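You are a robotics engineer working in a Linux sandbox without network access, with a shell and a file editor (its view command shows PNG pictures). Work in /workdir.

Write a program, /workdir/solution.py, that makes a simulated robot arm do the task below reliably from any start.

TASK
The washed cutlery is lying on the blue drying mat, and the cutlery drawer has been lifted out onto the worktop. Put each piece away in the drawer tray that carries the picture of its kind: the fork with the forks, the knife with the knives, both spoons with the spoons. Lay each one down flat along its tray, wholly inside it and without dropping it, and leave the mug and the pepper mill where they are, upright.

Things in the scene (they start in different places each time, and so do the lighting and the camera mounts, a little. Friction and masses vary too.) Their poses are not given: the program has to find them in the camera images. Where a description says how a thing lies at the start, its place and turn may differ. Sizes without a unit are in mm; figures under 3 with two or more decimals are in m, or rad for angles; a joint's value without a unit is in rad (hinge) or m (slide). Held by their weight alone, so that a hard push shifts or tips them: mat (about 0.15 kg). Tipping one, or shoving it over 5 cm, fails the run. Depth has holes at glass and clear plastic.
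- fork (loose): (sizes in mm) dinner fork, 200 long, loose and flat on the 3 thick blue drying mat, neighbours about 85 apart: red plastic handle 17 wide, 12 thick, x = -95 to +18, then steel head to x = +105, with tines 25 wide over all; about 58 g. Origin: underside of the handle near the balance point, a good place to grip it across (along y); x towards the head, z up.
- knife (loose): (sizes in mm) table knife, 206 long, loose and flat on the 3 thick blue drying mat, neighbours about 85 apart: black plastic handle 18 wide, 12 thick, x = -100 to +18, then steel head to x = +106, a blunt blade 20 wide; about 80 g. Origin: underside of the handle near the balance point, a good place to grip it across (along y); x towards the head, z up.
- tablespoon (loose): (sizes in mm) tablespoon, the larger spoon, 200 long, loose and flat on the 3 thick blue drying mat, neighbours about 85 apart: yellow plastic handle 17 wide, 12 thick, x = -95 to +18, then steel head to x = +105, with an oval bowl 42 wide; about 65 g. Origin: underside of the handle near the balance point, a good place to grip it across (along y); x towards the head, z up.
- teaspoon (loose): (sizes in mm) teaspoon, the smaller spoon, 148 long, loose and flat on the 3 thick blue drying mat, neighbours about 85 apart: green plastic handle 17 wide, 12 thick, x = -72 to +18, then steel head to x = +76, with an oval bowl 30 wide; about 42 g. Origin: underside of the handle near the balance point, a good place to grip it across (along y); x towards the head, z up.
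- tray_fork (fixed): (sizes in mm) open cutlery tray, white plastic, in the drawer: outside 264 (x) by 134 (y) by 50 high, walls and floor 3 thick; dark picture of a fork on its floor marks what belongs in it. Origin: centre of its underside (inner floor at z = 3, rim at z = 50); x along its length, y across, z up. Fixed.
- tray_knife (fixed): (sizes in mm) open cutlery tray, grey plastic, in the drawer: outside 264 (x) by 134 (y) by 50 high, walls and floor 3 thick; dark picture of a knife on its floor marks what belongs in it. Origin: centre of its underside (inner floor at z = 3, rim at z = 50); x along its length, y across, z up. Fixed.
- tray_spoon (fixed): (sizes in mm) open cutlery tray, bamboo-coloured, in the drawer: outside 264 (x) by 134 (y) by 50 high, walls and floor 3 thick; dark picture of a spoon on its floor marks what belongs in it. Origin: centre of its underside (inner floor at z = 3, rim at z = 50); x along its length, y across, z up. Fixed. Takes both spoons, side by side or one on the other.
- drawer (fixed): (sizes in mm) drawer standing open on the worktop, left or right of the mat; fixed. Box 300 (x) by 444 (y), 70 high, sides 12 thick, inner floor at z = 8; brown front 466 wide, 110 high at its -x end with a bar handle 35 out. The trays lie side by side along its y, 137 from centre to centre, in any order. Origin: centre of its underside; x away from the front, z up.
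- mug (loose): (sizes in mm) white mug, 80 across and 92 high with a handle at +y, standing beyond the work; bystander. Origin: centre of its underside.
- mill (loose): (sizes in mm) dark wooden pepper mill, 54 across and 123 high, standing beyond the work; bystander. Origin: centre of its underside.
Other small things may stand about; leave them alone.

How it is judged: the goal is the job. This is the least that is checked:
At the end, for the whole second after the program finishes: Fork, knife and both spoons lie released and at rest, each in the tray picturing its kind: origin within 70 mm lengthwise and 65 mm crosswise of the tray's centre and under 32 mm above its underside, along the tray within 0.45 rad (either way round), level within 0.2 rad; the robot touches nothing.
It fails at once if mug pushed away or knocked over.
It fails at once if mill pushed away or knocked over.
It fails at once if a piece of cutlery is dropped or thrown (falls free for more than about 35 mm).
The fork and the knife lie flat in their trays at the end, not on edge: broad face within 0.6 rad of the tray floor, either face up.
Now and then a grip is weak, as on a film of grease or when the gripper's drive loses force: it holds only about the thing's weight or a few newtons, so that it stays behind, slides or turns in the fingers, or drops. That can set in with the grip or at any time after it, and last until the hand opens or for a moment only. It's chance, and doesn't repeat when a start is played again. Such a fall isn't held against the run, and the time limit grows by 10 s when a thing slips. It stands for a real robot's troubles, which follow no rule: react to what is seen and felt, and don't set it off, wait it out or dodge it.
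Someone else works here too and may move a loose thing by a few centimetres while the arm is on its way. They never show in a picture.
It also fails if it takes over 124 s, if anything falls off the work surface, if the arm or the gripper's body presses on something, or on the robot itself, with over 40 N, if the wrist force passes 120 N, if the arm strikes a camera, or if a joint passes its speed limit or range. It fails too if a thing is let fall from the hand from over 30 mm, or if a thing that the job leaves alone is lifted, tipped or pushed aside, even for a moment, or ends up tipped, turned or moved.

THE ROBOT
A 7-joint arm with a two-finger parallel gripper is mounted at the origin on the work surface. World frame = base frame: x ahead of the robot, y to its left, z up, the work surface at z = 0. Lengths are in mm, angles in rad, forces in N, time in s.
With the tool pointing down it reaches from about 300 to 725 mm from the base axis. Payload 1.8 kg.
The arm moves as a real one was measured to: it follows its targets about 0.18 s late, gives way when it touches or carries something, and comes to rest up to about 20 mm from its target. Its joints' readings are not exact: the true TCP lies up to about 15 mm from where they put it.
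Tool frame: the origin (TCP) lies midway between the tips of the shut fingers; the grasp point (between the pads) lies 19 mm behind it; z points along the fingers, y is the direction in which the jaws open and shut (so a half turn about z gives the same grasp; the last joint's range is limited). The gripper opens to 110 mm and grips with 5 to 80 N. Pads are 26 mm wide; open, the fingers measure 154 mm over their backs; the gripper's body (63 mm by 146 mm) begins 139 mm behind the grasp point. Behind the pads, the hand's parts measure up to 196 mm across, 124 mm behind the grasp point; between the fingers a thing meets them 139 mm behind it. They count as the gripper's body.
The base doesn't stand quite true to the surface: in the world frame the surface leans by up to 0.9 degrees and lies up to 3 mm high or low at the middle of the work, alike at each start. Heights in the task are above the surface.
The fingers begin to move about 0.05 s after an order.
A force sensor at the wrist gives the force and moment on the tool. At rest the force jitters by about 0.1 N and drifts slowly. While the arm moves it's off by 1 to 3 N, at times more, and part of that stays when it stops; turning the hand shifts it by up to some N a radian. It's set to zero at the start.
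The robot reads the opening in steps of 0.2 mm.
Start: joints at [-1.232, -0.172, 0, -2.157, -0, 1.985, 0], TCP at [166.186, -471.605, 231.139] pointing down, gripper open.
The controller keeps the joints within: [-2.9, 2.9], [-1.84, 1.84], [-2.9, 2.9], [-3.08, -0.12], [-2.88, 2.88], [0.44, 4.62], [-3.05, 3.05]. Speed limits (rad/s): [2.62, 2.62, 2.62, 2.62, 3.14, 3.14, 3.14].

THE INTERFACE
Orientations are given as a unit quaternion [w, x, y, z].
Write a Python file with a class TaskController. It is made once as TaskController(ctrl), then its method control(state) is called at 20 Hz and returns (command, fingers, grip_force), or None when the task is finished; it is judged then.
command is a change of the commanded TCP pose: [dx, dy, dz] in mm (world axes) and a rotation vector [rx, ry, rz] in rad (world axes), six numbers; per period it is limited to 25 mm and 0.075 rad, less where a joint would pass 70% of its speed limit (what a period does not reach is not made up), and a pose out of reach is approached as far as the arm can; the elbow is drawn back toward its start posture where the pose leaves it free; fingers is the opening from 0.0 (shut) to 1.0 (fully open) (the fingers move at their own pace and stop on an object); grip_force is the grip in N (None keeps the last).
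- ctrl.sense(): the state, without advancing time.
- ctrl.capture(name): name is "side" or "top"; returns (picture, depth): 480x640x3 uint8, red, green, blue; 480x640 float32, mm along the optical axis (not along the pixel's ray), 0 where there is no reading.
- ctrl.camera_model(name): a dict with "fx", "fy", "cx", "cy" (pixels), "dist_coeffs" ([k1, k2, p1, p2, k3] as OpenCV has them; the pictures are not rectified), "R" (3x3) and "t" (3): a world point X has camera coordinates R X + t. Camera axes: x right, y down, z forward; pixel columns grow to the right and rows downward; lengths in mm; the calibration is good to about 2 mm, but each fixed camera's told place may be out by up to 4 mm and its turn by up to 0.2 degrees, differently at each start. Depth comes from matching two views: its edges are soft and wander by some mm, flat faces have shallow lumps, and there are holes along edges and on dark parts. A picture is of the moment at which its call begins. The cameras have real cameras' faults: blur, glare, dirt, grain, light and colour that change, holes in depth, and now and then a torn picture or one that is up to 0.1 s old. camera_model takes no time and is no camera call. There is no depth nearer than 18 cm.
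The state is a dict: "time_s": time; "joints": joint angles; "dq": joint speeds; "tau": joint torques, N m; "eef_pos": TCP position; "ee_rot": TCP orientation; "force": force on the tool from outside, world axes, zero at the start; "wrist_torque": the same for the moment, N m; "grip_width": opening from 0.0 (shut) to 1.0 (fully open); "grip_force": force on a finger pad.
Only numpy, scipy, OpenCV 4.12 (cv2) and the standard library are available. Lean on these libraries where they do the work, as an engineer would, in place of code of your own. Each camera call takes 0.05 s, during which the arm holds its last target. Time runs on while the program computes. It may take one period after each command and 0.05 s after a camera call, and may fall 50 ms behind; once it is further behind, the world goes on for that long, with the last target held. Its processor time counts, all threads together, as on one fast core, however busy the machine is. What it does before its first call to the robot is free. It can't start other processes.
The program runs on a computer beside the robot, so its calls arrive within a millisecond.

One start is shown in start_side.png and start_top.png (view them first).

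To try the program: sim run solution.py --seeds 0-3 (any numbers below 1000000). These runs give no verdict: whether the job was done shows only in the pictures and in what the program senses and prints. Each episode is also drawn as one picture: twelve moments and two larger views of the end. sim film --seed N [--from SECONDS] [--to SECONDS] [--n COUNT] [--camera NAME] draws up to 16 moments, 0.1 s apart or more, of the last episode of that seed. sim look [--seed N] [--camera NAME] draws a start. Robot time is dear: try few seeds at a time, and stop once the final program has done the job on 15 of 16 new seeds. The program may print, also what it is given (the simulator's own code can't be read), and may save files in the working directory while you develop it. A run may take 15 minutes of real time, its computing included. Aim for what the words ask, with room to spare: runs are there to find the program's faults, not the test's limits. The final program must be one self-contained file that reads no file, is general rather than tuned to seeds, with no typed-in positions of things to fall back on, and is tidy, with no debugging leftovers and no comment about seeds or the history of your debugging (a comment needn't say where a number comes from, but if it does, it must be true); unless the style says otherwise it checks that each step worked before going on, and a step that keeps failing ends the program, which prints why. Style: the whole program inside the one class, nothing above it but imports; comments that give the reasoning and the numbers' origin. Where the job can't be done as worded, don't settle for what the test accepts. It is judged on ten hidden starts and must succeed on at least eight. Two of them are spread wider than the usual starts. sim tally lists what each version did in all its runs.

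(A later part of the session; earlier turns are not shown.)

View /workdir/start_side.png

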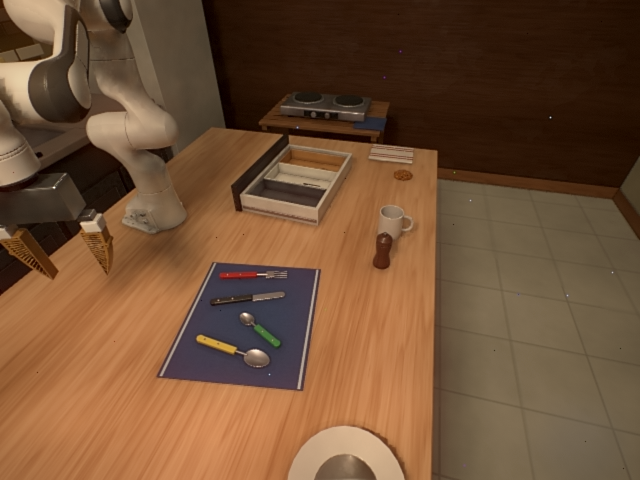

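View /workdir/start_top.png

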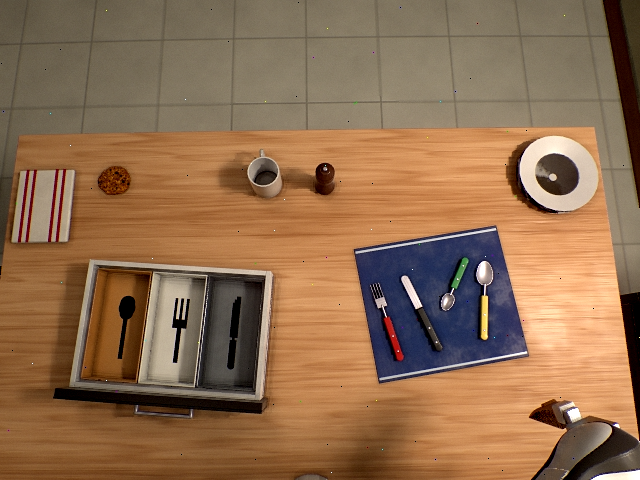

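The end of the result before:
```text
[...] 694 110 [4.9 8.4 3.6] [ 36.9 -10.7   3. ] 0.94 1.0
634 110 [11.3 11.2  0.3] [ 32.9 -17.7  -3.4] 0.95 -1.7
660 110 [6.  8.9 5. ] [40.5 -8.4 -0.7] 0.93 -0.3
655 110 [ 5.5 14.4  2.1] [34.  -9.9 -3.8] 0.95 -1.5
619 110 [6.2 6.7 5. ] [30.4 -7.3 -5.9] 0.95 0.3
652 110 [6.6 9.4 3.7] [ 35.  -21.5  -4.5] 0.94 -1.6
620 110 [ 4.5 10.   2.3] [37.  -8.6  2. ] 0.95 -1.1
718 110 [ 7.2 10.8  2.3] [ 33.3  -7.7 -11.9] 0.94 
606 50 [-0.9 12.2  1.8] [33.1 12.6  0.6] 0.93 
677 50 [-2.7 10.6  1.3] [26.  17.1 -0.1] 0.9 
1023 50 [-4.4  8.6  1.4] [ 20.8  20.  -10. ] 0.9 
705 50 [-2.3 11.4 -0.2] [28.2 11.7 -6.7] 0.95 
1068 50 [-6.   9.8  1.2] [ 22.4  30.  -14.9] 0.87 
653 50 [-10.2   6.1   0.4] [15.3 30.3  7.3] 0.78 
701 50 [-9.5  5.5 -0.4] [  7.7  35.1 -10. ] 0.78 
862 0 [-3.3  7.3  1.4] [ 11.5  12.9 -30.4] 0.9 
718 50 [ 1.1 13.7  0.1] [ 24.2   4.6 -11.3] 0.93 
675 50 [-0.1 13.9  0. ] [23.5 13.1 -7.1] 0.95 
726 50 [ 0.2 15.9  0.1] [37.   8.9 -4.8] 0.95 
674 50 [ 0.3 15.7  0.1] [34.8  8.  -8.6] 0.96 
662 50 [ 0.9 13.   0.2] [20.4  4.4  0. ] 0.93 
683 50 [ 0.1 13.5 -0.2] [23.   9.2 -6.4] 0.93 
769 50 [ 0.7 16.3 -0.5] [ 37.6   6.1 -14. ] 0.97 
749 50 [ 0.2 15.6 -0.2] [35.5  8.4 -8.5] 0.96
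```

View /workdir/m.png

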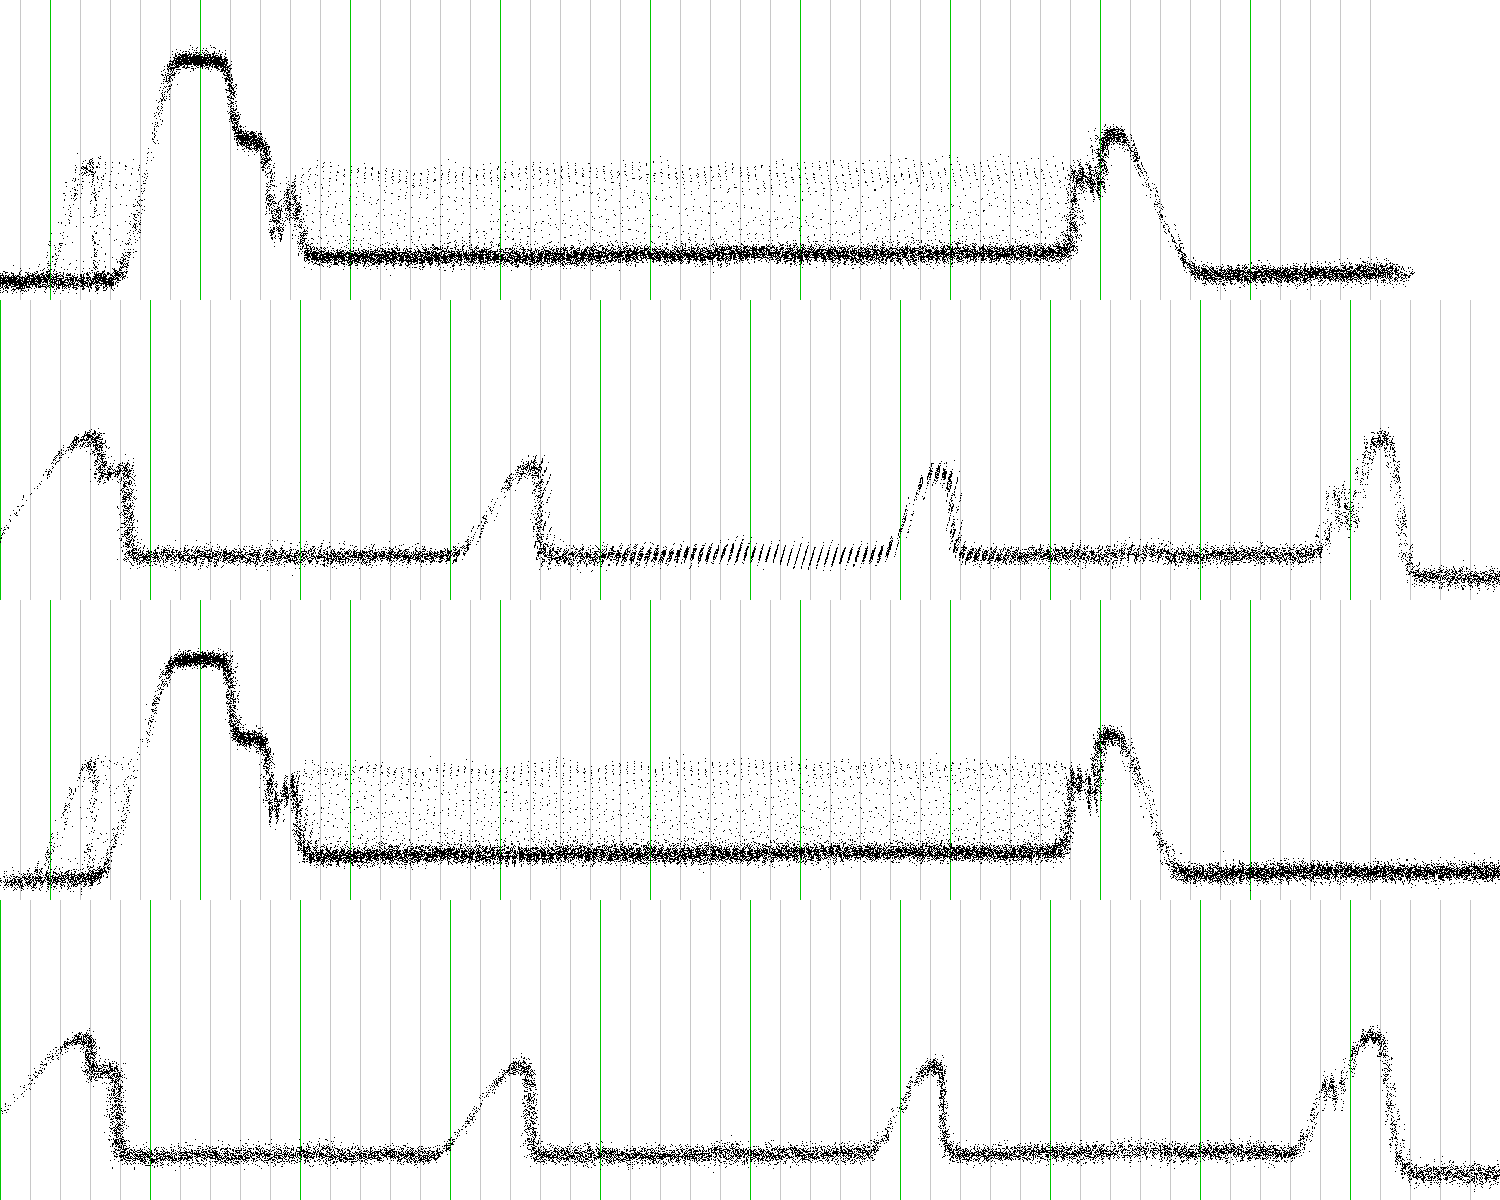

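```bash
cd /workdir; cat > v6.py <<'E'
import pickle,cv2,numpy as np,glob
T=[]
for n in (11,19,13,17,2,15,9,16):
    d=pickle.load(open(glob.glob(f'data/g{n}_*')[0],'rb'))
    C=np.median([x[0] for x in d['top']],0).astype(np.float32)[150:440,60:580]
    L=np.log(cv2.GaussianBlur(C,(0,0),.7)+15);r,g,b=cv2.split(L)
    red=np.minimum(r-2*g+b,r-b);ye=np.minimum(2*g-r-b,r-b);gr=np.minimum(g-r,g-b)
    F=np.dstack([ye*2,gr*2,red*1.5]).clip(0,1)*255
    v=L.max(2);dk=(cv2.morphologyEx(v,cv2.MORPH_CLOSE,np.ones((15,15)))-v).clip(0,1)*255
    T.append(np.hstack([C[...,::-1],F,np.dstack([dk]*3)]))
cv2.imwrite('m.png',cv2.resize(np.vstack(T),None,fx=.85,fy=.85,interpolation=cv2.INTER_AREA))
E
python3 v6.py
```

View /workdir/m.png

```text
[ WARN:0@0.314] global loadsave.cpp:1063 imwrite_ Unsupported depth image for selected encoder is fallbacked to CV_8U.
```

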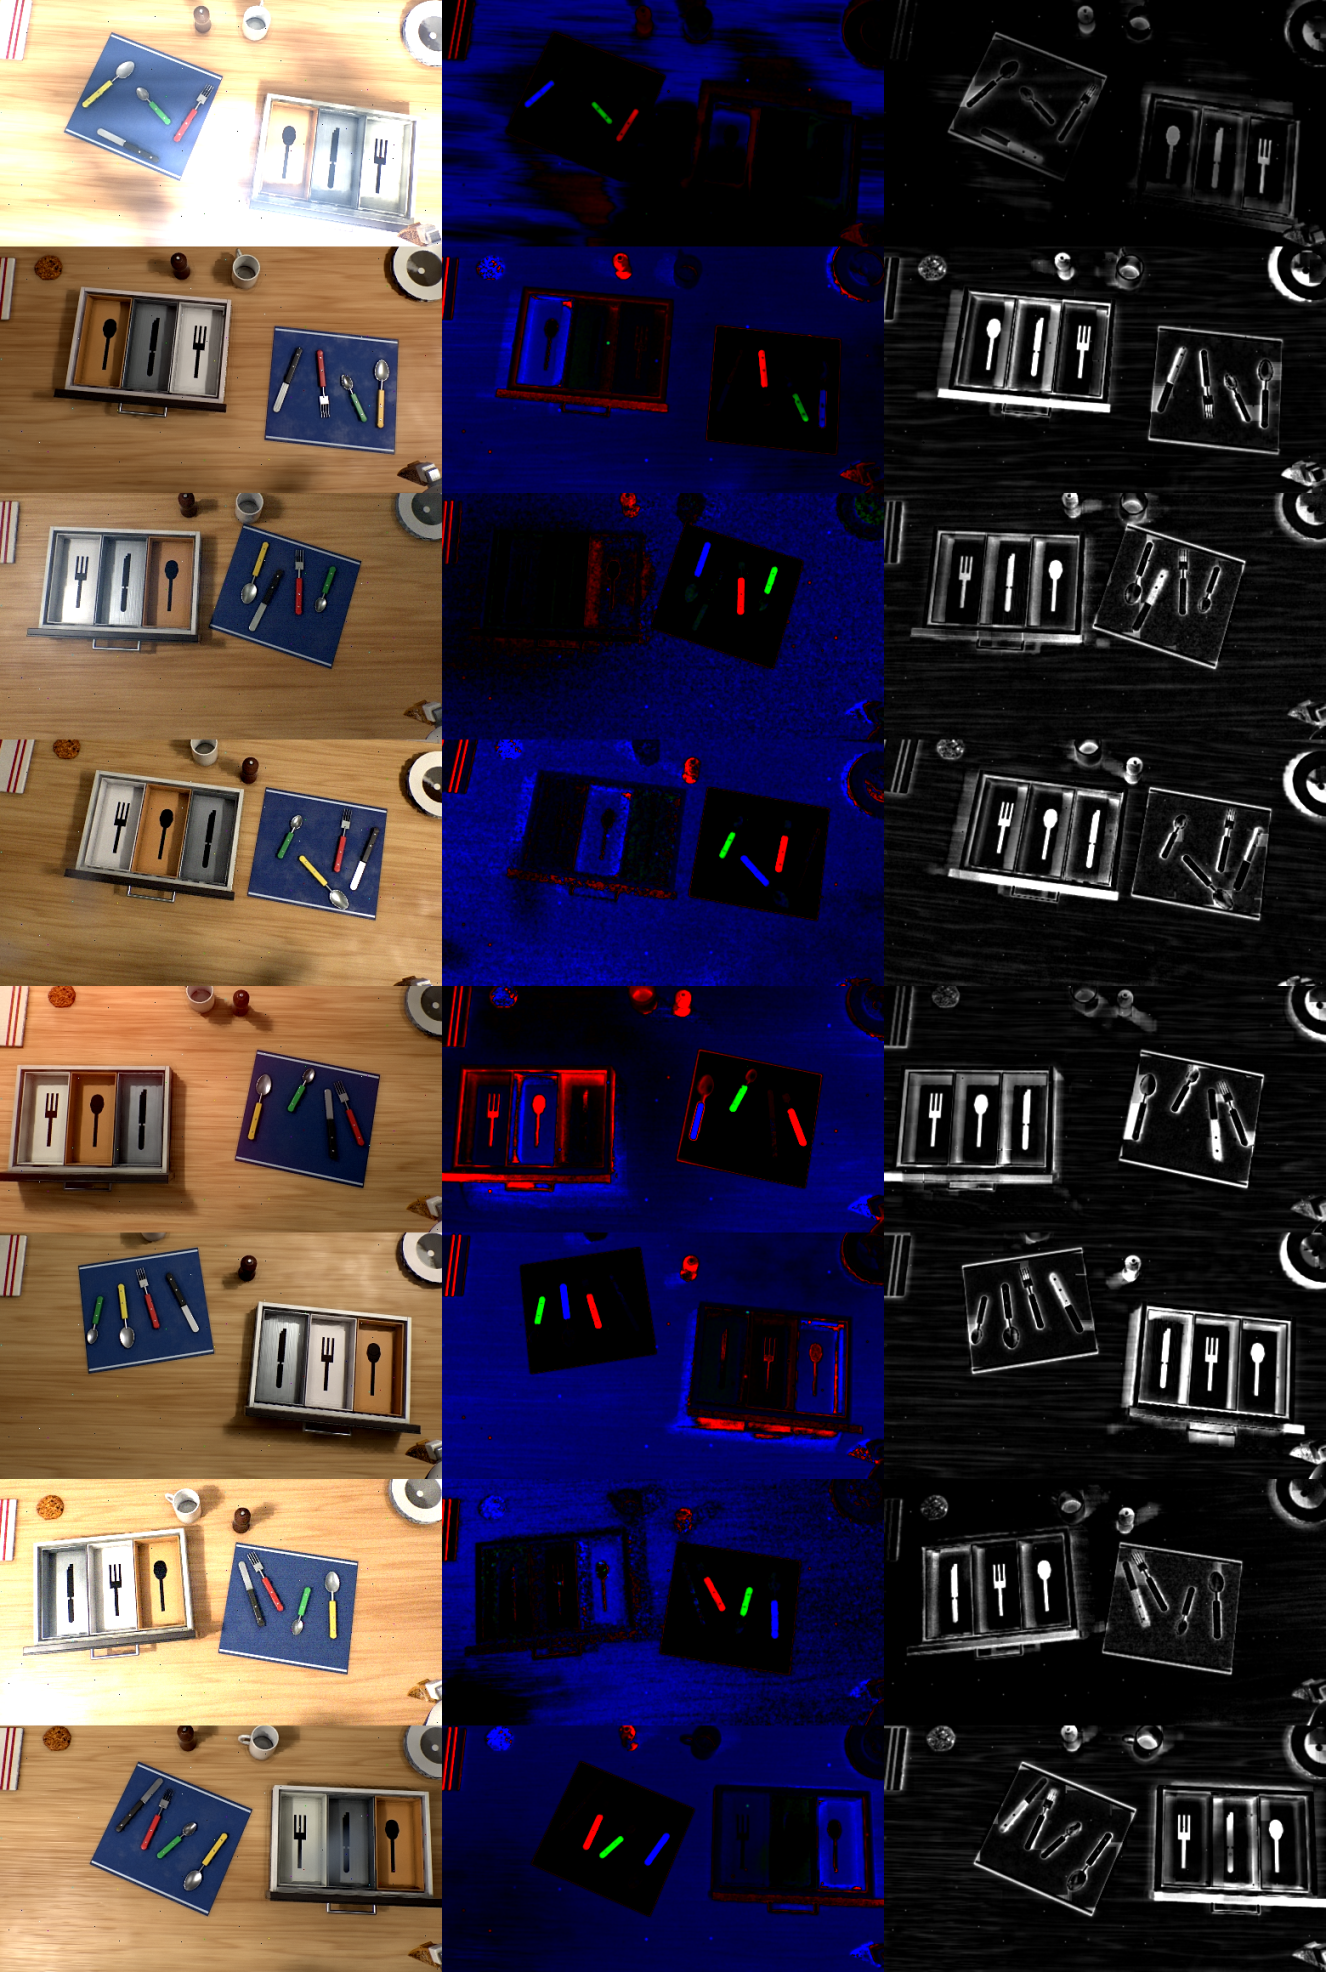

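```bash
cd /workdir; cat > solution.py <<'E'
from collections import deque
from itertools import permutations
from types import SimpleNamespace

import cv2
import numpy as np
from scipy.optimize import least_squares
from scipy.spatial.transform import Rotation


class TaskController:
    """Puts the cutlery from the mat into the trays that picture it.

    The top camera finds drawer, trays and pieces, but the wrist hides the work from it once the
    hand is there. So the side camera takes over before each descent: it measures where the hand
    truly is, whether the piece has been moved and how it sits in the fingers. Heights are found
    by touch. Positions are in the "table frame": x and y as the top camera sees them, z above
    the (slightly leaning) surface. Lengths are in mm. The steps are generators that yield one
    command per period.
    """

    # From the task. x of the handle's butt and of the head's tip, and the head's half width.
    PIECES = {
        "fork": SimpleNamespace(tray="fork", butt=-95, tip=105, half=12.5),
        "knife": SimpleNamespace(tray="knife", butt=-100, tip=106, half=10),
        "tablespoon": SimpleNamespace(tray="spoon", butt=-95, tip=105, half=21),
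        "teaspoon": SimpleNamespace(tray="spoon", butt=-72, tip=76, half=15),
    }
    NECK, HANDLE_HALF, HANDLE_HEIGHT = 18, 9, 12   # the handle ends at x = +18, is 17-18 by 12
    MAT_TOP, TRAY_FLOOR = 3, 11                    # tray floor: drawer floor 8 + 3
    TRAY_PITCH, TRAY_INSIDE = 137, (129, 64)       # inside: half sizes less the 3 mm walls
    # Drawer as boxes (centre x, centre y, half x, half y, top), mirrored in y. The sizes are the
    # task's; the front's thickness (18) is read from the depth pictures.
    DRAWER = np.array([
        (0, 0, 150, 222, 11), (-159, 0, 9, 233, 110), (0, 216, 150, 6, 70),
        (-144, 0, 6, 222, 70), (144, 0, 6, 222, 70), (0, 68.5, 132, 4.5, 58),
        (0, 202.5, 132, 1.5, 58), (-130.5, 0, 1.5, 204, 58), (130.5, 0, 1.5, 204, 58)])
    FULL_OPENING = 110
    # The grip is just behind the balance point, so that the 26 mm pads stay on the handle.
    GRIP_X, GRIP_FORCE = -3, 40
    PERIOD = 0.05
    TIME_LIMIT = 124
    TRIES = 4
    # Seen from the top camera, the hand at this height is wholly above everything on the table.
    PARK_HEIGHT = 200

    def __init__(self, ctrl):
        self.ctrl = ctrl
        self.cameras = {name: self._camera(name) for name in ("top", "side")}
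        self.state = None
        self.opening = self.FULL_OPENING
        self.force = self.GRIP_FORCE
        self.holding = False
        self.poses = {}          # piece -> latest known pose
        self.laid = set()        # pieces that the hand has laid down in their trays
        self.hand_errors = []    # (where measured, true minus read position, same for rotation)
        self.time_limit = self.TIME_LIMIT
        self.steps = self._job()

    def control(self, state):
        self.state = state
        try:
            return next(self.steps), self.opening / self.FULL_OPENING, self.force
        except StopIteration:
            return None
        except RuntimeError as reason:
            self._say(f"giving up: {reason}")
            return None

    def _say(self, text):
        print(f"{self.state['time_s']:5.1f} s  {text}")

    # ---------------------------------------------------------------- pictures

    def _camera(self, name):
        model = self.ctrl.camera_model(name)
        matrix = np.array([[model["fx"], 0, model["cx"]], [0, model["fy"], model["cy"]], [0, 0, 1]])
        dist, rot = np.asarray(model["dist_coeffs"], float), np.asarray(model["R"], float)
        pixels = np.mgrid[:480, :640][::-1].reshape(2, -1).T.astype(np.float32)
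        rays = cv2.undistortPoints(pixels[:, None], matrix, dist).reshape(480, 640, 2)
        rays = (np.dstack([rays, np.ones((480, 640))]) @ rot).astype(np.float32)
        return SimpleNamespace(name=name, matrix=matrix, dist=dist, rot=rot, rays=rays,
                               origin=-rot.T @ np.asarray(model["t"], float),
                               plane=np.zeros(3), shift=np.zeros(2), background=None)

    def _look(self, name):
        """The median of three frames, which removes a torn or stale one and some grain."""
        def median(a, b, c):
            return np.maximum(np.minimum(a, b), np.minimum(np.maximum(a, b), c))

        pictures, depths = zip(*(self.ctrl.capture(name) for _ in range(3)))
        self.state = self.ctrl.sense()
        view = SimpleNamespace(camera=self.cameras[name], depth=median(*depths),
                               rgb=median(*pictures).astype(np.float32))
        self._add_points(view)
        return view

    @staticmethod
    def _add_points(view):
        """Table-frame point of each pixel, NaN in the holes."""
        camera = view.camera
        depth = np.where(view.depth > 0, view.depth, np.float32("nan"))
        points = camera.rays * depth[..., None] + camera.origin.astype(np.float32)
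        a, b, c = camera.plane.astype(np.float32)
        points[..., 2] -= a * points[..., 0] + b * points[..., 1] + c
        points[..., :2] += camera.shift.astype(np.float32)
        view.points = points

    @staticmethod
    def _sample(camera, image, points):
        """The image's values at a grid of table-frame points."""
        world = np.array(points, np.float32)
        world[..., :2] -= camera.shift
        world[..., 2] += world[..., :2] @ camera.plane[:2] + camera.plane[2]
        local = ((world - camera.origin) @ camera.rot.T)
        # projectPoints is slow and the mapping smooth: project a coarse grid and interpolate.
        rows, cols = local.shape[:2]
        at_row, at_col = np.linspace(0, rows - 1, 24), np.linspace(0, cols - 1, 24)
        coarse = cv2.remap(local.astype(np.float32), *np.float32(np.meshgrid(at_col, at_row)),
                           cv2.INTER_LINEAR, borderMode=cv2.BORDER_REPLICATE)
        pixels = cv2.projectPoints(coarse.reshape(-1, 3), np.zeros(3), np.zeros(3),
                                   camera.matrix, camera.dist)[0].reshape(24, 24, 2)
        back = np.float32(np.meshgrid(np.linspace(0, 23, cols), np.linspace(0, 23, rows)))
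        pixels = cv2.remap(pixels, *back, cv2.INTER_LINEAR, borderMode=cv2.BORDER_REPLICATE)
        return cv2.remap(image, pixels, None, cv2.INTER_LINEAR)

    @staticmethod
    def _grid(centre, axes, half_x, half_y, step):
        """Points of a plane patch; columns run along axes[0], rows along axes[1]."""
        x = np.arange(-(half_x // step), half_x // step + 1) * step
        y = np.arange(-(half_y // step), half_y // step + 1) * step
        return centre + x[None, :, None] * axes[0] + y[:, None, None] * axes[1]

    @staticmethod
    def _axes(yaw):
        """Rows: the x, y and z axes of a frame turned by yaw."""
        return Rotation.from_euler("z", yaw).as_matrix().T

    @staticmethod
    def _wrap(angle, period=np.pi):
        return (angle + period / 2) % period - period / 2

    # ---------------------------------------------------------------- the fixed scene

    def _survey(self):
        """Levels both cameras on the surface, ties them together on the drawer, reads the trays."""
        top, side = self._look("top"), self._look("side")
        for view in (top, side):
            self._level(view)
        self.drawer, self.drawer_yaw = self._fit_drawer(top, *self._find_drawer(top))
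        seen, _ = self._fit_drawer(side, self.drawer, self.drawer_yaw)
        side.camera.shift = (self.drawer - seen)[:2]
        self._add_points(side)
        self._read_trays(top)
        for view in (side, top):
            self.mat = self._keep_background(view)
        return top

    def _level(self, view):
        points = view.points[::6, ::6].reshape(-1, 3).astype(float)
        radius = np.hypot(points[:, 0], points[:, 1])
        points = points[(abs(points[:, 2]) < 25) & (points[:, 0] > 150) & (radius < 900)]
        if len(points) < 200:
            raise RuntimeError(f"the {view.camera.name} camera does not see the surface")
        design = np.c_[points[:, :2], np.ones(len(points))]
        view.camera.plane = least_squares(lambda p: design @ p - points[:, 2], np.zeros(3),
                                          lambda p: design, loss="cauchy", f_scale=2,
                                          x_scale="jac").x
        self._add_points(view)

    def _drawer_distance(self, local):
        """Signed distance of drawer-frame points from the drawer."""
        boxes = self.DRAWER
        x, y, z = local[:, :1], abs(local[:, 1:2]), local[:, 2:]
        return np.maximum(np.maximum(abs(x - boxes[:, 0]) - boxes[:, 2],
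                                     abs(y - boxes[:, 1]) - boxes[:, 3]), z - boxes[:, 4]).min(1)

    def _find_drawer(self, view):
        """Rough pose: the drawer's height map matched to the scene's at every turn."""
        cell, reach, half = 6, 1100, 300
        points = view.points.reshape(-1, 3)
        points = points[(abs(points[:, :2]).max(1) < reach) & (points[:, 2] < 125)]
        heights = np.zeros((2 * reach // cell + 1,) * 2, np.float32)
        index = ((points[:, 1::-1] + reach) / cell).astype(int)
        np.maximum.at(heights, tuple(index.T), points[:, 2])
        first = (reach - 100) // cell                      # nothing is looked for behind the base
        heights = cv2.GaussianBlur(heights[:, first:], (0, 0), 1.5)
        x, y = np.meshgrid(*[np.arange(-half, half + 1, cell)] * 2)
        model = np.max([top * ((abs(x - cx) <= hx + 3) & (abs(abs(y) - cy) <= hy + 3))
                        for cx, cy, hx, hy, top in self.DRAWER], 0).astype(np.float32)
        model = cv2.GaussianBlur(model, (0, 0), 1.5)
        matches = []
        for degrees in range(-180, 180, 5):
            turn = cv2.getRotationMatrix2D((half / cell,) * 2, -degrees, 1)
            scores = cv2.matchTemplate(heights, cv2.warpAffine(model, turn, model.shape),
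                                       cv2.TM_CCOEFF)
            _, score, _, corner = cv2.minMaxLoc(scores)
            matches.append((score, corner, degrees))
        _, (col, row), degrees = max(matches)
        centre = np.array([col + first + 0.5, row + 0.5]) * cell + half - reach
        return np.r_[centre, 0], np.radians(degrees)

    def _fit_drawer(self, view, centre, yaw):
        points = view.points.reshape(-1, 3)
        points = points[(points[:, 2] > 25) & (points[:, 2] < 120)]
        local = (points - centre) @ self._axes(yaw).T
        points = points[(local[:, 0] > -185) & (local[:, 0] < 170) & (abs(local[:, 1]) < 245)]
        points = points[::len(points) // 1500 + 1]
        if len(points) < 200:
            raise RuntimeError(f"the {view.camera.name} camera does not see the drawer")

        def misfit(p):
            return self._drawer_distance((points - [p[0], p[1], 0]) @ self._axes(p[2]).T)

        fit = np.r_[centre[:2], yaw]
        for scale in (6, 2):
            fit = least_squares(misfit, fit, loss="cauchy", f_scale=scale,
                                x_scale=[1, 1, 0.005]).x
        if np.median(abs(misfit(fit))) > 5:
            raise RuntimeError(f"what the {view.camera.name} camera sees does not fit the drawer")
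        return np.r_[fit[:2], 0], fit[2]

    def _read_trays(self, view):
        """Tells the trays apart by their pictures, as glare can turn the grey tray white.

        The spoon has the broadest filled part (its bowl); of the other two, the fork's tines
        spread wider than the knife's blade.
        """
        axes = self._axes(self.drawer_yaw)
        centres = [self.drawer + k * self.TRAY_PITCH * axes[1] + [0, 0, self.TRAY_FLOOR]
                   for k in (-1, 0, 1)]
        filled, spread = [], []
        for centre in centres:
            floor = self._sample(view.camera, view.rgb, self._grid(centre, axes, 105, 34, 1))
            floor = floor.max(2)
            paper = cv2.morphologyEx(floor, cv2.MORPH_CLOSE, np.ones((57, 1)),
                                     borderType=cv2.BORDER_REPLICATE)
            dark = 1 - floor / (paper + 1)
            ink = dark > 0.55 * np.percentile(dark, 95)
            filled.append(cv2.distanceTransform(ink.astype(np.uint8), cv2.DIST_L2, 5).max())
            extent = len(ink) - ink.argmax(0) - ink[::-1].argmax(0)
            spread.append(np.percentile(extent * ink.any(0), 85))
        fork, knife, spoon = max(permutations(range(3)),
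                                 key=lambda p: 2 * filled[p[2]] + spread[p[0]] + spread[p[2]])
        self.trays = {"fork": centres[fork], "knife": centres[knife], "spoon": centres[spoon]}
        self.dbg = filled, spread, (fork, knife, spoon)

    def _keep_background(self, view):
        """Keeps the first picture, with the mat wiped clean. Returns the mat's middle."""
        red, _, blue = cv2.split(cv2.GaussianBlur(view.rgb, (0, 0), 1))
        heights = cv2.medianBlur(np.nan_to_num(view.points[..., 2]), 5)
        mask = ((blue - red > 0.15 * blue + 4) & (abs(heights) < 8)).astype(np.uint8)
        mask = cv2.morphologyEx(mask, cv2.MORPH_OPEN, np.ones((3, 3)))
        outlines = cv2.findContours(cv2.morphologyEx(mask, cv2.MORPH_CLOSE, np.ones((5, 5))),
                                    cv2.RETR_EXTERNAL, cv2.CHAIN_APPROX_SIMPLE)[0]
        if not outlines:
            raise RuntimeError(f"the {view.camera.name} camera does not see the mat")
        hull = cv2.convexHull(max(outlines, key=cv2.contourArea))
        mat = cv2.fillConvexPoly(np.zeros_like(mask), hull, 1) > 0
        colour = np.median(view.rgb[mat], 0)
        view.camera.mat_blue = (colour[2] - colour[0]) / (colour.max() + 25)
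        view.camera.background = np.where(mat[..., None], colour, view.rgb)
        view.camera.ground = np.where(mat, self.MAT_TOP, view.points[..., 2])
        return np.r_[np.nanmedian(view.points[mat][:, :2], 0), self.MAT_TOP]

    # ---------------------------------------------------------------- finding the pieces

    def _evidence(self, view):
        """Per piece, how much each pixel looks like its handle (0 to 1) and did not at first.

        The colours are taken relative to the brightness. Wood and bamboo have their green
        midway between red and blue, so 2G - R - B is near zero on them, high on yellow and low
        on red. The divisors are about what a handle reaches in ordinary light.
        """
        def colours(rgb):
            r, g, b = cv2.split(rgb)
            bright = np.maximum(np.maximum(r, g), b) + 25
            bend = 2 * g - r - b
            hues = {"fork": np.minimum(-bend, r - b) / 0.4,
                    "tablespoon": np.minimum(bend, 2 * (r - b)) / 0.25,
                    "teaspoon": np.minimum(g - r, g - b) / 0.25}
            return {k: np.clip(v / bright, 0, 1) for k, v in hues.items()}, bright, (b - r) / bright

        camera = view.camera
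        now, bright, blue = colours(view.rgb)
        before, was_bright, _ = colours(camera.background)
        evidence = {name: np.maximum(now[name] - before[name], 0) for name in now}
        # The knife's handle is darker than what was there, yet neither coloured nor shaded mat.
        darker = np.log(was_bright / bright)
        darker = np.clip((darker - np.median(darker[::8, ::8])) / 0.6, 0, 1)
        evidence["knife"] = (darker * np.clip(1 - sum(evidence.values()), 0, 1)
                             * np.clip(1.5 - 1.5 * blue / camera.mat_blue, 0, 1))
        return evidence

    def _best_bar(self, patch, step, length, turns):
        """Best handle-sized bar in a patch: (contrast, x, y from the patch's middle, turn).

        The contrast is against the stronger flank, so that edges and broad areas do not count.
        """
        middle = (np.array(patch.shape[::-1]) - 1) / 2
        size = int(length / step) | 1, int(2 * self.HANDLE_HALF / step) | 1
        flank = round(20 / step)
        bars = []
        for turn in turns:
            warp = cv2.getRotationMatrix2D(tuple(middle), np.degrees(turn), 1)
            mean = cv2.blur(cv2.warpAffine(patch, warp, patch.shape[::-1]), size,
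                            borderType=cv2.BORDER_CONSTANT)
            contrast = mean - np.maximum(np.roll(mean, flank, 0), np.roll(mean, -flank, 0))
            _, score, _, at = cv2.minMaxLoc(cv2.blur(contrast, (3, 3)))
            bars.append((score, *((at - middle) * step @ self._axes(turn)[:2, :2]), turn))
        return max(bars)

    def _search(self, view, image, name, centre, yaw, reach, step, turns):
        """Looks for a handle in a level patch. Returns its contrast, middle and direction."""
        axes = self._axes(yaw)
        patch = self._sample(view.camera, image, self._grid(centre, axes, reach, reach, step))
        score, x, y, turn = self._best_bar(patch, step, self.NECK - self.PIECES[name].butt, turns)
        return score, centre + x * axes[0] + y * axes[1], yaw + turn

    def _find_pieces(self, view):
        """Updates the poses from a top view. Returns the names of the pieces seen in it."""
        evidence = self._evidence(view)
        heights = view.points[..., 2]
        clear = cv2.erode((~(heights > 135)).astype(np.float32), np.ones((13, 13)))  # not the arm
        raised = np.clip(np.nan_to_num(heights - view.camera.ground) / 10, 0, 1) * clear
        between = (self.mat + self.drawer) / 2 * [1, 1, 0] + [0, 0, 18]
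        seen = set()
        for name, size in self.PIECES.items():
            colour = evidence[name] * clear
            # Height backs up the colour, but alone (0.25) it is not enough for a find.
            mixed = colour + raised * (0.25 + cv2.blur(colour, (3, 3)))
            rough, middle, yaw = self._search(view, mixed, name, between, 0, 640, 5,
                                              np.arange(0, np.pi, np.pi / 20))
            middle, ends = self._rest_height(view, name, middle, yaw)
            score, middle, yaw = self._search(view, colour, name, middle, yaw, 90, 1,
                                              np.linspace(-0.15, 0.15, 16))
            self.dbg2[name] = rough, score
            if rough < 0.35 or score < 0.12:
                continue
            middle, ends = self._rest_height(view, name, middle, yaw)
            slope = np.arctan((ends[1] - ends[0]) / (0.5 * (self.NECK - size.butt)))
            if self._head_behind(view, name, middle, yaw):
                yaw, slope = yaw + np.pi, -slope
            self.poses[name] = self._pose(name, middle - [0, 0, self.HANDLE_HEIGHT], yaw, slope)
            seen.add(name)
        points = view.points[::2, ::2].reshape(-1, 3)
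        self.obstacles = points[(points[:, 2] > 32) & (points[:, 2] < 135)
                                & (clear[::2, ::2].ravel() > 0)]
        return seen

    def _pose(self, name, middle, yaw, slope):
        """A pose (origin, yaw, slope up towards the head) from the handle's middle, underside."""
        along = self._axes(yaw)[0] * np.cos(slope) + [0, 0, np.sin(slope)]
        origin = middle - along * (self.NECK + self.PIECES[name].butt) / 2
        return SimpleNamespace(origin=origin, middle=middle, along=along, yaw=yaw, slope=slope)

    def _rest_height(self, view, name, middle, yaw):
        """Slides a find along its line of sight to the handle's top; also both halves' heights."""
        length = self.NECK - self.PIECES[name].butt
        strip = self._sample(view.camera, view.points[..., 2].copy(),
                             self._grid(middle, self._axes(yaw), length / 2 - 6, 4, 2))
        halves = [half[np.isfinite(half)] for half in np.array_split(strip, 2, axis=1)]
        ends = [np.median(half) if len(half) > 5 else np.nan for half in halves]
        if np.isnan(ends).any():                # a hole in the depth: take it as lying flat
            ends = [self._floor_under(middle) + self.HANDLE_HEIGHT] * 2
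        sight = middle - view.camera.origin
        return middle + sight * (np.mean(ends) - middle[2]) / sight[2], ends

    def _floor_under(self, point):
        local = self._axes(self.drawer_yaw) @ (point - self.drawer)
        return self.TRAY_FLOOR if (abs(local[:2]) < self.DRAWER[0, 2:4]).all() else self.MAT_TOP

    def _head_behind(self, view, name, middle, yaw):
        """Whether the head is at the handle's far end from yaw: it shows as a new ridge there."""
        size = self.PIECES[name]
        change = np.log((view.rgb + 25) / (view.camera.background + 25))
        head = size.tip - self.NECK
        ridges = []
        for heading in (yaw, yaw + np.pi):
            axes = self._axes(heading)
            centre = middle + axes[0] * (self.NECK - size.butt + head) / 2 - [0, 0, 5]
            strip = self._sample(view.camera, change,
                                 self._grid(centre, axes, head / 2 - 5, size.half + 10, 2))
            core = strip[len(strip) // 2 - 2:len(strip) // 2 + 3]
            ridge = np.minimum(*(np.linalg.norm(core - edge, axis=2)
                                 for edge in (strip[0], strip[-1]))).max(0)
            ridges.append(np.sqrt(ridge).mean())
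        self.dbg3[name] = ridges
        return ridges[1] > ridges[0]
E
cat > off.py <<'E'
import pickle,glob,time,sys,numpy as np,cv2
from solution import TaskController as T
T._job=getattr(T,'_job',lambda s:None)
np.set_printoptions(suppress=True,precision=2,linewidth=200)
class C:
    def __init__(s,d): s.d=d;s.k=0
    def camera_model(s,n): return s.d[n+'_m']
    def capture(s,n): s.k+=1;return s.d[n][s.k%3]
    def sense(s): return s.d['st']
def pr(cam,P):
    P=np.array(P,float).reshape(-1,3);P[:,:2]-=cam.shift;P[:,2]+=P[:,:2]@cam.plane[:2]+cam.plane[2]
    return cv2.projectPoints((P-cam.origin)@cam.rot.T,np.zeros(3),np.zeros(3),cam.matrix,cam.dist)[0].reshape(-1,2)
def draw(t,v,S=1):
    im=cv2.resize(v.rgb[...,::-1].astype(np.uint8),None,fx=S,fy=S)
    for n,p in t.poses.items():
        a=(pr(v.camera,[p.origin+p.along*t.PIECES[n].butt+[0,0,12],p.origin+p.along*t.PIECES[n].tip+[0,0,6]])*S+S/2).astype(int)
        cv2.arrowedLine(im,tuple(a[0]),tuple(a[1]),(255,0,255),1);cv2.putText(im,n[:2],tuple(a[0]),0,.4,(0,255,255))
    for n,p in t.trays.items(): cv2.putText(im,n[0],tuple((pr(v.camera,p)[0]*S).astype(int)+[6,0]),0,.6,(0,0,255),2)
    return im
if __name__=='__main__':
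  I=[]
  for f in sorted(glob.glob('data/g*')):
    d=pickle.load(open(f,'rb'));t=T(C(d));t.dbg2={};t.dbg3={}
    t0=time.process_time();top=t._survey();t1=time.process_time();seen=t._find_pieces(top);t2=time.process_time()
    print(f[5:8],'t %.2f %.2f'%(t1-t0,t2-t1),t.drawer[:2],round(t.drawer_yaw,2),t.cameras['side'].shift,t.cameras['top'].plane*[1000,1000,1],np.array(t.dbg[:2])[:,t.dbg[2]].ravel())
    side=t._look('side');ev=t._evidence(side)
    for n in t.PIECES:
        if n not in seen: print('   MISS',n,t.dbg2[n]);continue
        p=t.poses[n];s,m,y=t._search(side,ev[n],n,p.middle*[1,1,0]+[0,0,9],p.yaw,110,1.5,np.linspace(-.2,.2,21))
        print('   %-10s'%n,np.array(t.dbg2[n]),np.sort(t.dbg3[n]),p.origin,'r %.0f slope %.2f'%(np.hypot(*p.origin[:2]),p.slope),'side %.2f'%s,(t._axes(p.yaw)@(m-p.middle))[:2],round(y-p.yaw,2))
    I.append(draw(t,top)[130:440,50:590])
  for k in range(0,len(I),12): 
    J=(I[k:k+12]+[I[0]*0]*12)[:12];cv2.imwrite(f'o{k//12}.png',np.vstack([np.hstack(J[i:i+3]) for i in range(0,12,3)]))
E
OMP_NUM_THREADS=1 python3 off.py
```

```text
g0_ t 0.18 0.09 [390.78 304.  ] 0.09 [-3.53  5.37] [ 8.7   8.26 -6.44] [11.2  10.   20.38 35.   19.   34.  ]
   fork       [1.35 0.88] [0.24 1.01] [ 574.14 -199.69    0.44] r 608 slope -0.02 side 0.78 [0.  1.5] 0.0
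   knife      [1.27 0.75] [0.28 1.15] [ 605.77 -289.52    0.52] r 671 slope -0.02 side 0.40 [-3.  3.] 0.0
   tablespoon [1.42 0.91] [0.37 1.01] [ 586.84 -371.03   -0.01] r 694 slope -0.01 side 0.79 [ 0. -3.] 0.0
   teaspoon   [1.35 0.8 ] [0.25 1.  ] [ 610.4  -109.17    0.92] r 620 slope -0.01 side 0.74 [0. 0.] 0.0
g10 t 0.18 0.09 [ 520.23 -329.02] -0.07 [-0.29 -4.46] [10.27  6.81 -8.99] [11.59 10.2  20.38 35.   19.   33.5 ]
   fork       [1.4  0.89] [0.28 1.19] [539.81 202.6    1.81] r 577 slope 0.01 side 0.39 [ 1.5 -1.5] 0.0
   knife      [1.22 0.79] [0.34 1.02] [526.09 339.69   2.1 ] r 626 slope 0.01 side 0.12 [ 29.92 -79.64] 0.2
   tablespoon [1.4 0.9] [0.25 1.16] [512.5  269.33   1.85] r 579 slope 0.00 side 0.51 [-2.97  1.56] -0.02
   teaspoon   [1.38 0.8 ] [0.27 1.18] [508.09 408.36   1.81] r 652 slope -0.01 side 0.20 [-3.    0.12] -0.04
g11 t 0.16 0.08 [ 397.4  -343.88] -0.09 [-5.04  2.25] [ 6.09  3.17 -2.51] [10.79 10.   20.18 35.   20.   34.  ]
   fork       [1.01 0.6 ] [0.31 0.84] [498.46  79.38   0.15] r 505 slope -0.03 side 0.70 [0. 0.] -0.04
   knife      [0.37 0.15] [0.3 0.9] [393.87 262.31   0.91] r 473 slope 0.00 side 0.35 [-2.7  -7.61] 0.04
   tablespoon [1.35 0.86] [0.34 0.92] [570.22 344.95   1.71] r 666 slope 0.02 side 0.65 [ 3. -0.] 0.0
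   teaspoon   [1.08 0.63] [0.42 0.88] [515.33 196.59   0.71] r 552 slope 0.02 side 0.63 [0.  1.5] 0.0
g12 t 0.17 0.09 [414.39 356.7 ] -0.06 [7.95 3.26] [11.76  7.06 -9.76] [11.59 10.   20.2  36.   19.   33.  ]
   fork       [1.35 0.87] [0.57 1.32] [ 613.77 -148.46    1.44] r 631 slope -0.01 side 0.74 [3. 0.] 0.0
   knife      [1.22 0.72] [0.33 1.21] [ 635.77 -218.48    2.18] r 672 slope 0.02 side 0.54 [ 6.  -1.5] 0.0
   tablespoon [1.39 0.89] [0.15 1.28] [ 647.18 -278.93    1.61] r 705 slope -0.00 side 0.76 [-4.5  -0.09] 0.02
   teaspoon   [1.28 0.83] [0.35 1.19] [ 473.75 -151.41    1.39] r 497 slope -0.00 side 0.77 [-1.5  3. ] 0.0
g13 t 0.17 0.09 [578.16 278.3 ] -0.05 [4.3  1.36] [13.59  4.05 -4.35] [12.38 10.   20.58 36.   19.   34.5 ]
   fork       [1.45 0.88] [0.41 1.18] [ 569.78 -244.76    1.47] r 620 slope -0.01 side 0.73 [0. 0.] 0.0
   knife      [1.23 0.71] [0.41 1.28] [ 523.34 -146.98    2.08] r 544 slope 0.01 side 0.12 [-4.07 95.6 ] 0.2
   tablespoon [1.45 0.87] [0.22 1.24] [ 608.94 -117.08    1.33] r 620 slope -0.01 side 0.01 [-59.72 113.12] -0.2
   teaspoon   [1.27 0.84] [0.39 1.16] [ 554.15 -324.74    0.36] r 642 slope 0.02 side 0.72 [1.5 1.5] 0.0
g14 t 0.17 0.09 [436.38 363.4 ] 0.07 [-0.99  3.87] [10.67  3.85 -4.23] [12.38 10.   20.   35.   18.   34.  ]
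   fork       [1.39 0.87] [0.33 0.98] [ 614.45 -314.17    3.19] r 690 slope 0.02 side 0.82 [ 1.5 -0. ] 0.0
   MISS knife (0.30620795488357544, 0.12300162762403488)
   tablespoon [1.37 0.79] [0.28 1.14] [650.15 -94.07   0.09] r 657 slope -0.02 side 0.71 [ 1.5 -0. ] 0.0
   teaspoon   [1.32 0.85] [0.31 1.08] [ 523.65 -174.33    1.36] r 552 slope 0.01 side 0.74 [0. 0.] 0.0
g15 t 0.17 0.08 [ 449.12 -313.76] -0.09 [ 0.44 -0.67] [ 8.75  5.93 -7.06] [11.98 10.   20.58 35.   20.   33.5 ]
   fork       [1.45 0.89] [0.27 1.24] [634.46 226.36   1.55] r 674 slope 0.02 side 0.51 [ 7.49 -0.3 ] -0.04
   knife      [1.15 0.7 ] [0.33 1.38] [629.78 124.79   1.7 ] r 642 slope -0.01 side 0.40 [-1.62  2.94] 0.04
   tablespoon [1.45 0.91] [0.27 1.3 ] [589.27 296.81   1.08] r 660 slope 0.01 side 0.44 [-0.06  1.5 ] 0.04
   teaspoon   [1.38 0.86] [0.26 1.27] [570.74 381.36  -0.21] r 686 slope -0.04 side 0.58 [-1.5 -0. ] 0.0
g16 t 0.16 0.08 [ 496.36 -364.55] -0.02 [-3.15  4.6 ] [ 7.84  5.62 -6.6 ] [11.59 10.2  20.2  35.   20.   33.5 ]
   fork       [1.33 0.89] [0.25 1.15] [551.99 198.98   0.79] r 587 slope 0.01 side 0.00 [ -85.56 -129.07] 0.2
   knife      [1.2  0.71] [0.27 1.02] [594.34 251.88   2.98] r 646 slope 0.01 side 0.00 [ -85.56 -129.07] 0.2
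   tablespoon [1.32 0.88] [0.29 1.25] [437.62  44.73   2.53] r 440 slope 0.03 side 0.12 [-54.31   1.59] -0.14
   teaspoon   [1.29 0.84] [0.23 1.21] [491.4  137.01  -0.02] r 510 slope -0.08 side 0.00 [ -85.56 -129.07] 0.2
g17 t 0.16 0.08 [562.54 164.87] -0.03 [-0.36  1.05] [11.7   1.88 -8.63] [11.79 10.39 20.38 35.   20.   33.5 ]
   fork       [1.44 0.89] [0.72 1.18] [ 591.53 -372.57    1.56] r 699 slope 0.00 side 0.67 [1.5 1.5] 0.0
   knife      [0.66 0.36] [0.29 1.32] [ 551.92 -439.42    1.93] r 705 slope -0.00 side 0.43 [-4.62  2.82] 0.04
   tablespoon [1.46 0.88] [0.68 1.28] [ 468.53 -316.81    1.94] r 566 slope 0.00 side 0.55 [-3.  0.] 0.0
   teaspoon   [1.28 0.82] [0.38 1.29] [ 588.62 -212.62    2.88] r 626 slope 0.05 side 0.76 [0.06 1.5 ] -0.04
g18 t 0.16 0.08 [455.92 208.68] -0.08 [ 0.6  -1.31] [ 8.68  6.16 -9.53] [10.98 10.   20.38 34.   19.   35.  ]
   fork       [1.39 0.85] [0.24 0.89] [ 413.83 -198.85    3.27] r 459 slope 0.00 side 0.76 [-0.  -1.5] 0.0
   knife      [1.2  0.68] [0.22 0.95] [ 463.44 -373.11    3.29] r 595 slope 0.01 side 0.38 [-1.5  1.5] 0.0
   tablespoon [1.02 0.89] [0.17 0.93] [ 506.66 -455.45    1.71] r 681 slope -0.00 side 0.80 [0. 0.] 0.0
   teaspoon   [1.28 0.8 ] [0.12 0.92] [ 393.07 -257.96    0.61] r 470 slope -0.03 side 0.74 [0.  1.5] 0.0
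g19 t 0.17 0.09 [558.39 182.56] -0.09 [1.26 5.76] [10.16  5.02 -9.83] [11.79 10.   20.38 35.   20.   33.5 ]
   fork       [1.26 0.85] [0.2  1.34] [ 456.16 -321.19    0.56] r 558 slope 0.01 side 0.80 [1.5 0. ] 0.0
   knife      [1.02 0.59] [0.28 1.34] [ 466.16 -220.1     2.82] r 516 slope 0.05 side 0.53 [0.  1.5] 0.0
   tablespoon [0.68 0.37] [0.25 1.3 ] [ 416.35 -491.91    1.4 ] r 644 slope 0.00 side 0.55 [-1.5  0. ] 0.0
   teaspoon   [0.94 0.56] [0.29 1.06] [ 405.74 -414.22    0.14] r 580 slope -0.02 side 0.75 [-1.5  1.5] 0.0
g1_ t 0.16 0.08 [ 457.95 -376.62] -0.1 [2.9  1.82] [ 9.07  5.62 -4.38] [11.59 10.   19.77 36.   19.   33.5 ]
   fork       [1.48 0.89] [0.12 1.29] [447.57 396.69   2.45] r 598 slope -0.00 side 0.00 [ -85.56 -129.07] 0.2
   knife      [0.93 0.53] [0.14 1.42] [417.51 284.56   0.62] r 505 slope -0.03 side 0.28 [-48.26  -3.99] -0.2
   tablespoon [1.37 0.79] [0.15 1.33] [483.39 225.32   1.48] r 533 slope -0.01 side 0.17 [55.53 85.17] -0.2
   teaspoon   [1.34 0.84] [0.3  1.27] [496.25 130.04   1.37] r 513 slope -0.01 side 0.38 [-4.63 -1.04] -0.1
g2_ t 0.17 0.08 [424.17 372.91] 0.02 [-1.09 -4.44] [ 9.02  2.33 -4.99] [11.59 10.   20.38 35.   19.   33.5 ]
   fork       [1.46 0.9 ] [0.29 1.12] [ 453.19 -378.18    1.42] r 590 slope -0.03 side 0.74 [-1.53 -1.47] -0.02
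   knife      [1.32 0.74] [0.29 1.32] [ 421.81 -321.19    3.5 ] r 530 slope 0.03 side 0.43 [-0.  -4.5] 0.0
   tablespoon [1.01 0.6 ] [0.28 1.25] [ 467.4  -106.49    1.54] r 479 slope 0.00 side 0.51 [0. 0.] 0.0
   teaspoon   [1.37 0.86] [0.33 1.21] [ 522.28 -232.73    1.23] r 572 slope -0.03 side 0.77 [-1.53 -1.47] -0.02
Traceback (most recent call last):
  File "/workdir/off.py", line 24, in <module>
    t0=time.process_time();top=t._survey();t1=time.process_time();seen=t._find_pieces(top);t2=time.process_time()
                               ~~~~~~~~~^^
  File "/workdir/solution.py", line 156, in _survey
    self.mat = self._keep_background(view)
               ~~~~~~~~~~~~~~~~~~~~~^^^^^^
  File "/workdir/solution.py", line 257, in _keep_background
    raise RuntimeError(f"the {view.camera.name} camera does not see the mat")
RuntimeError: the side camera does not see the mat
```

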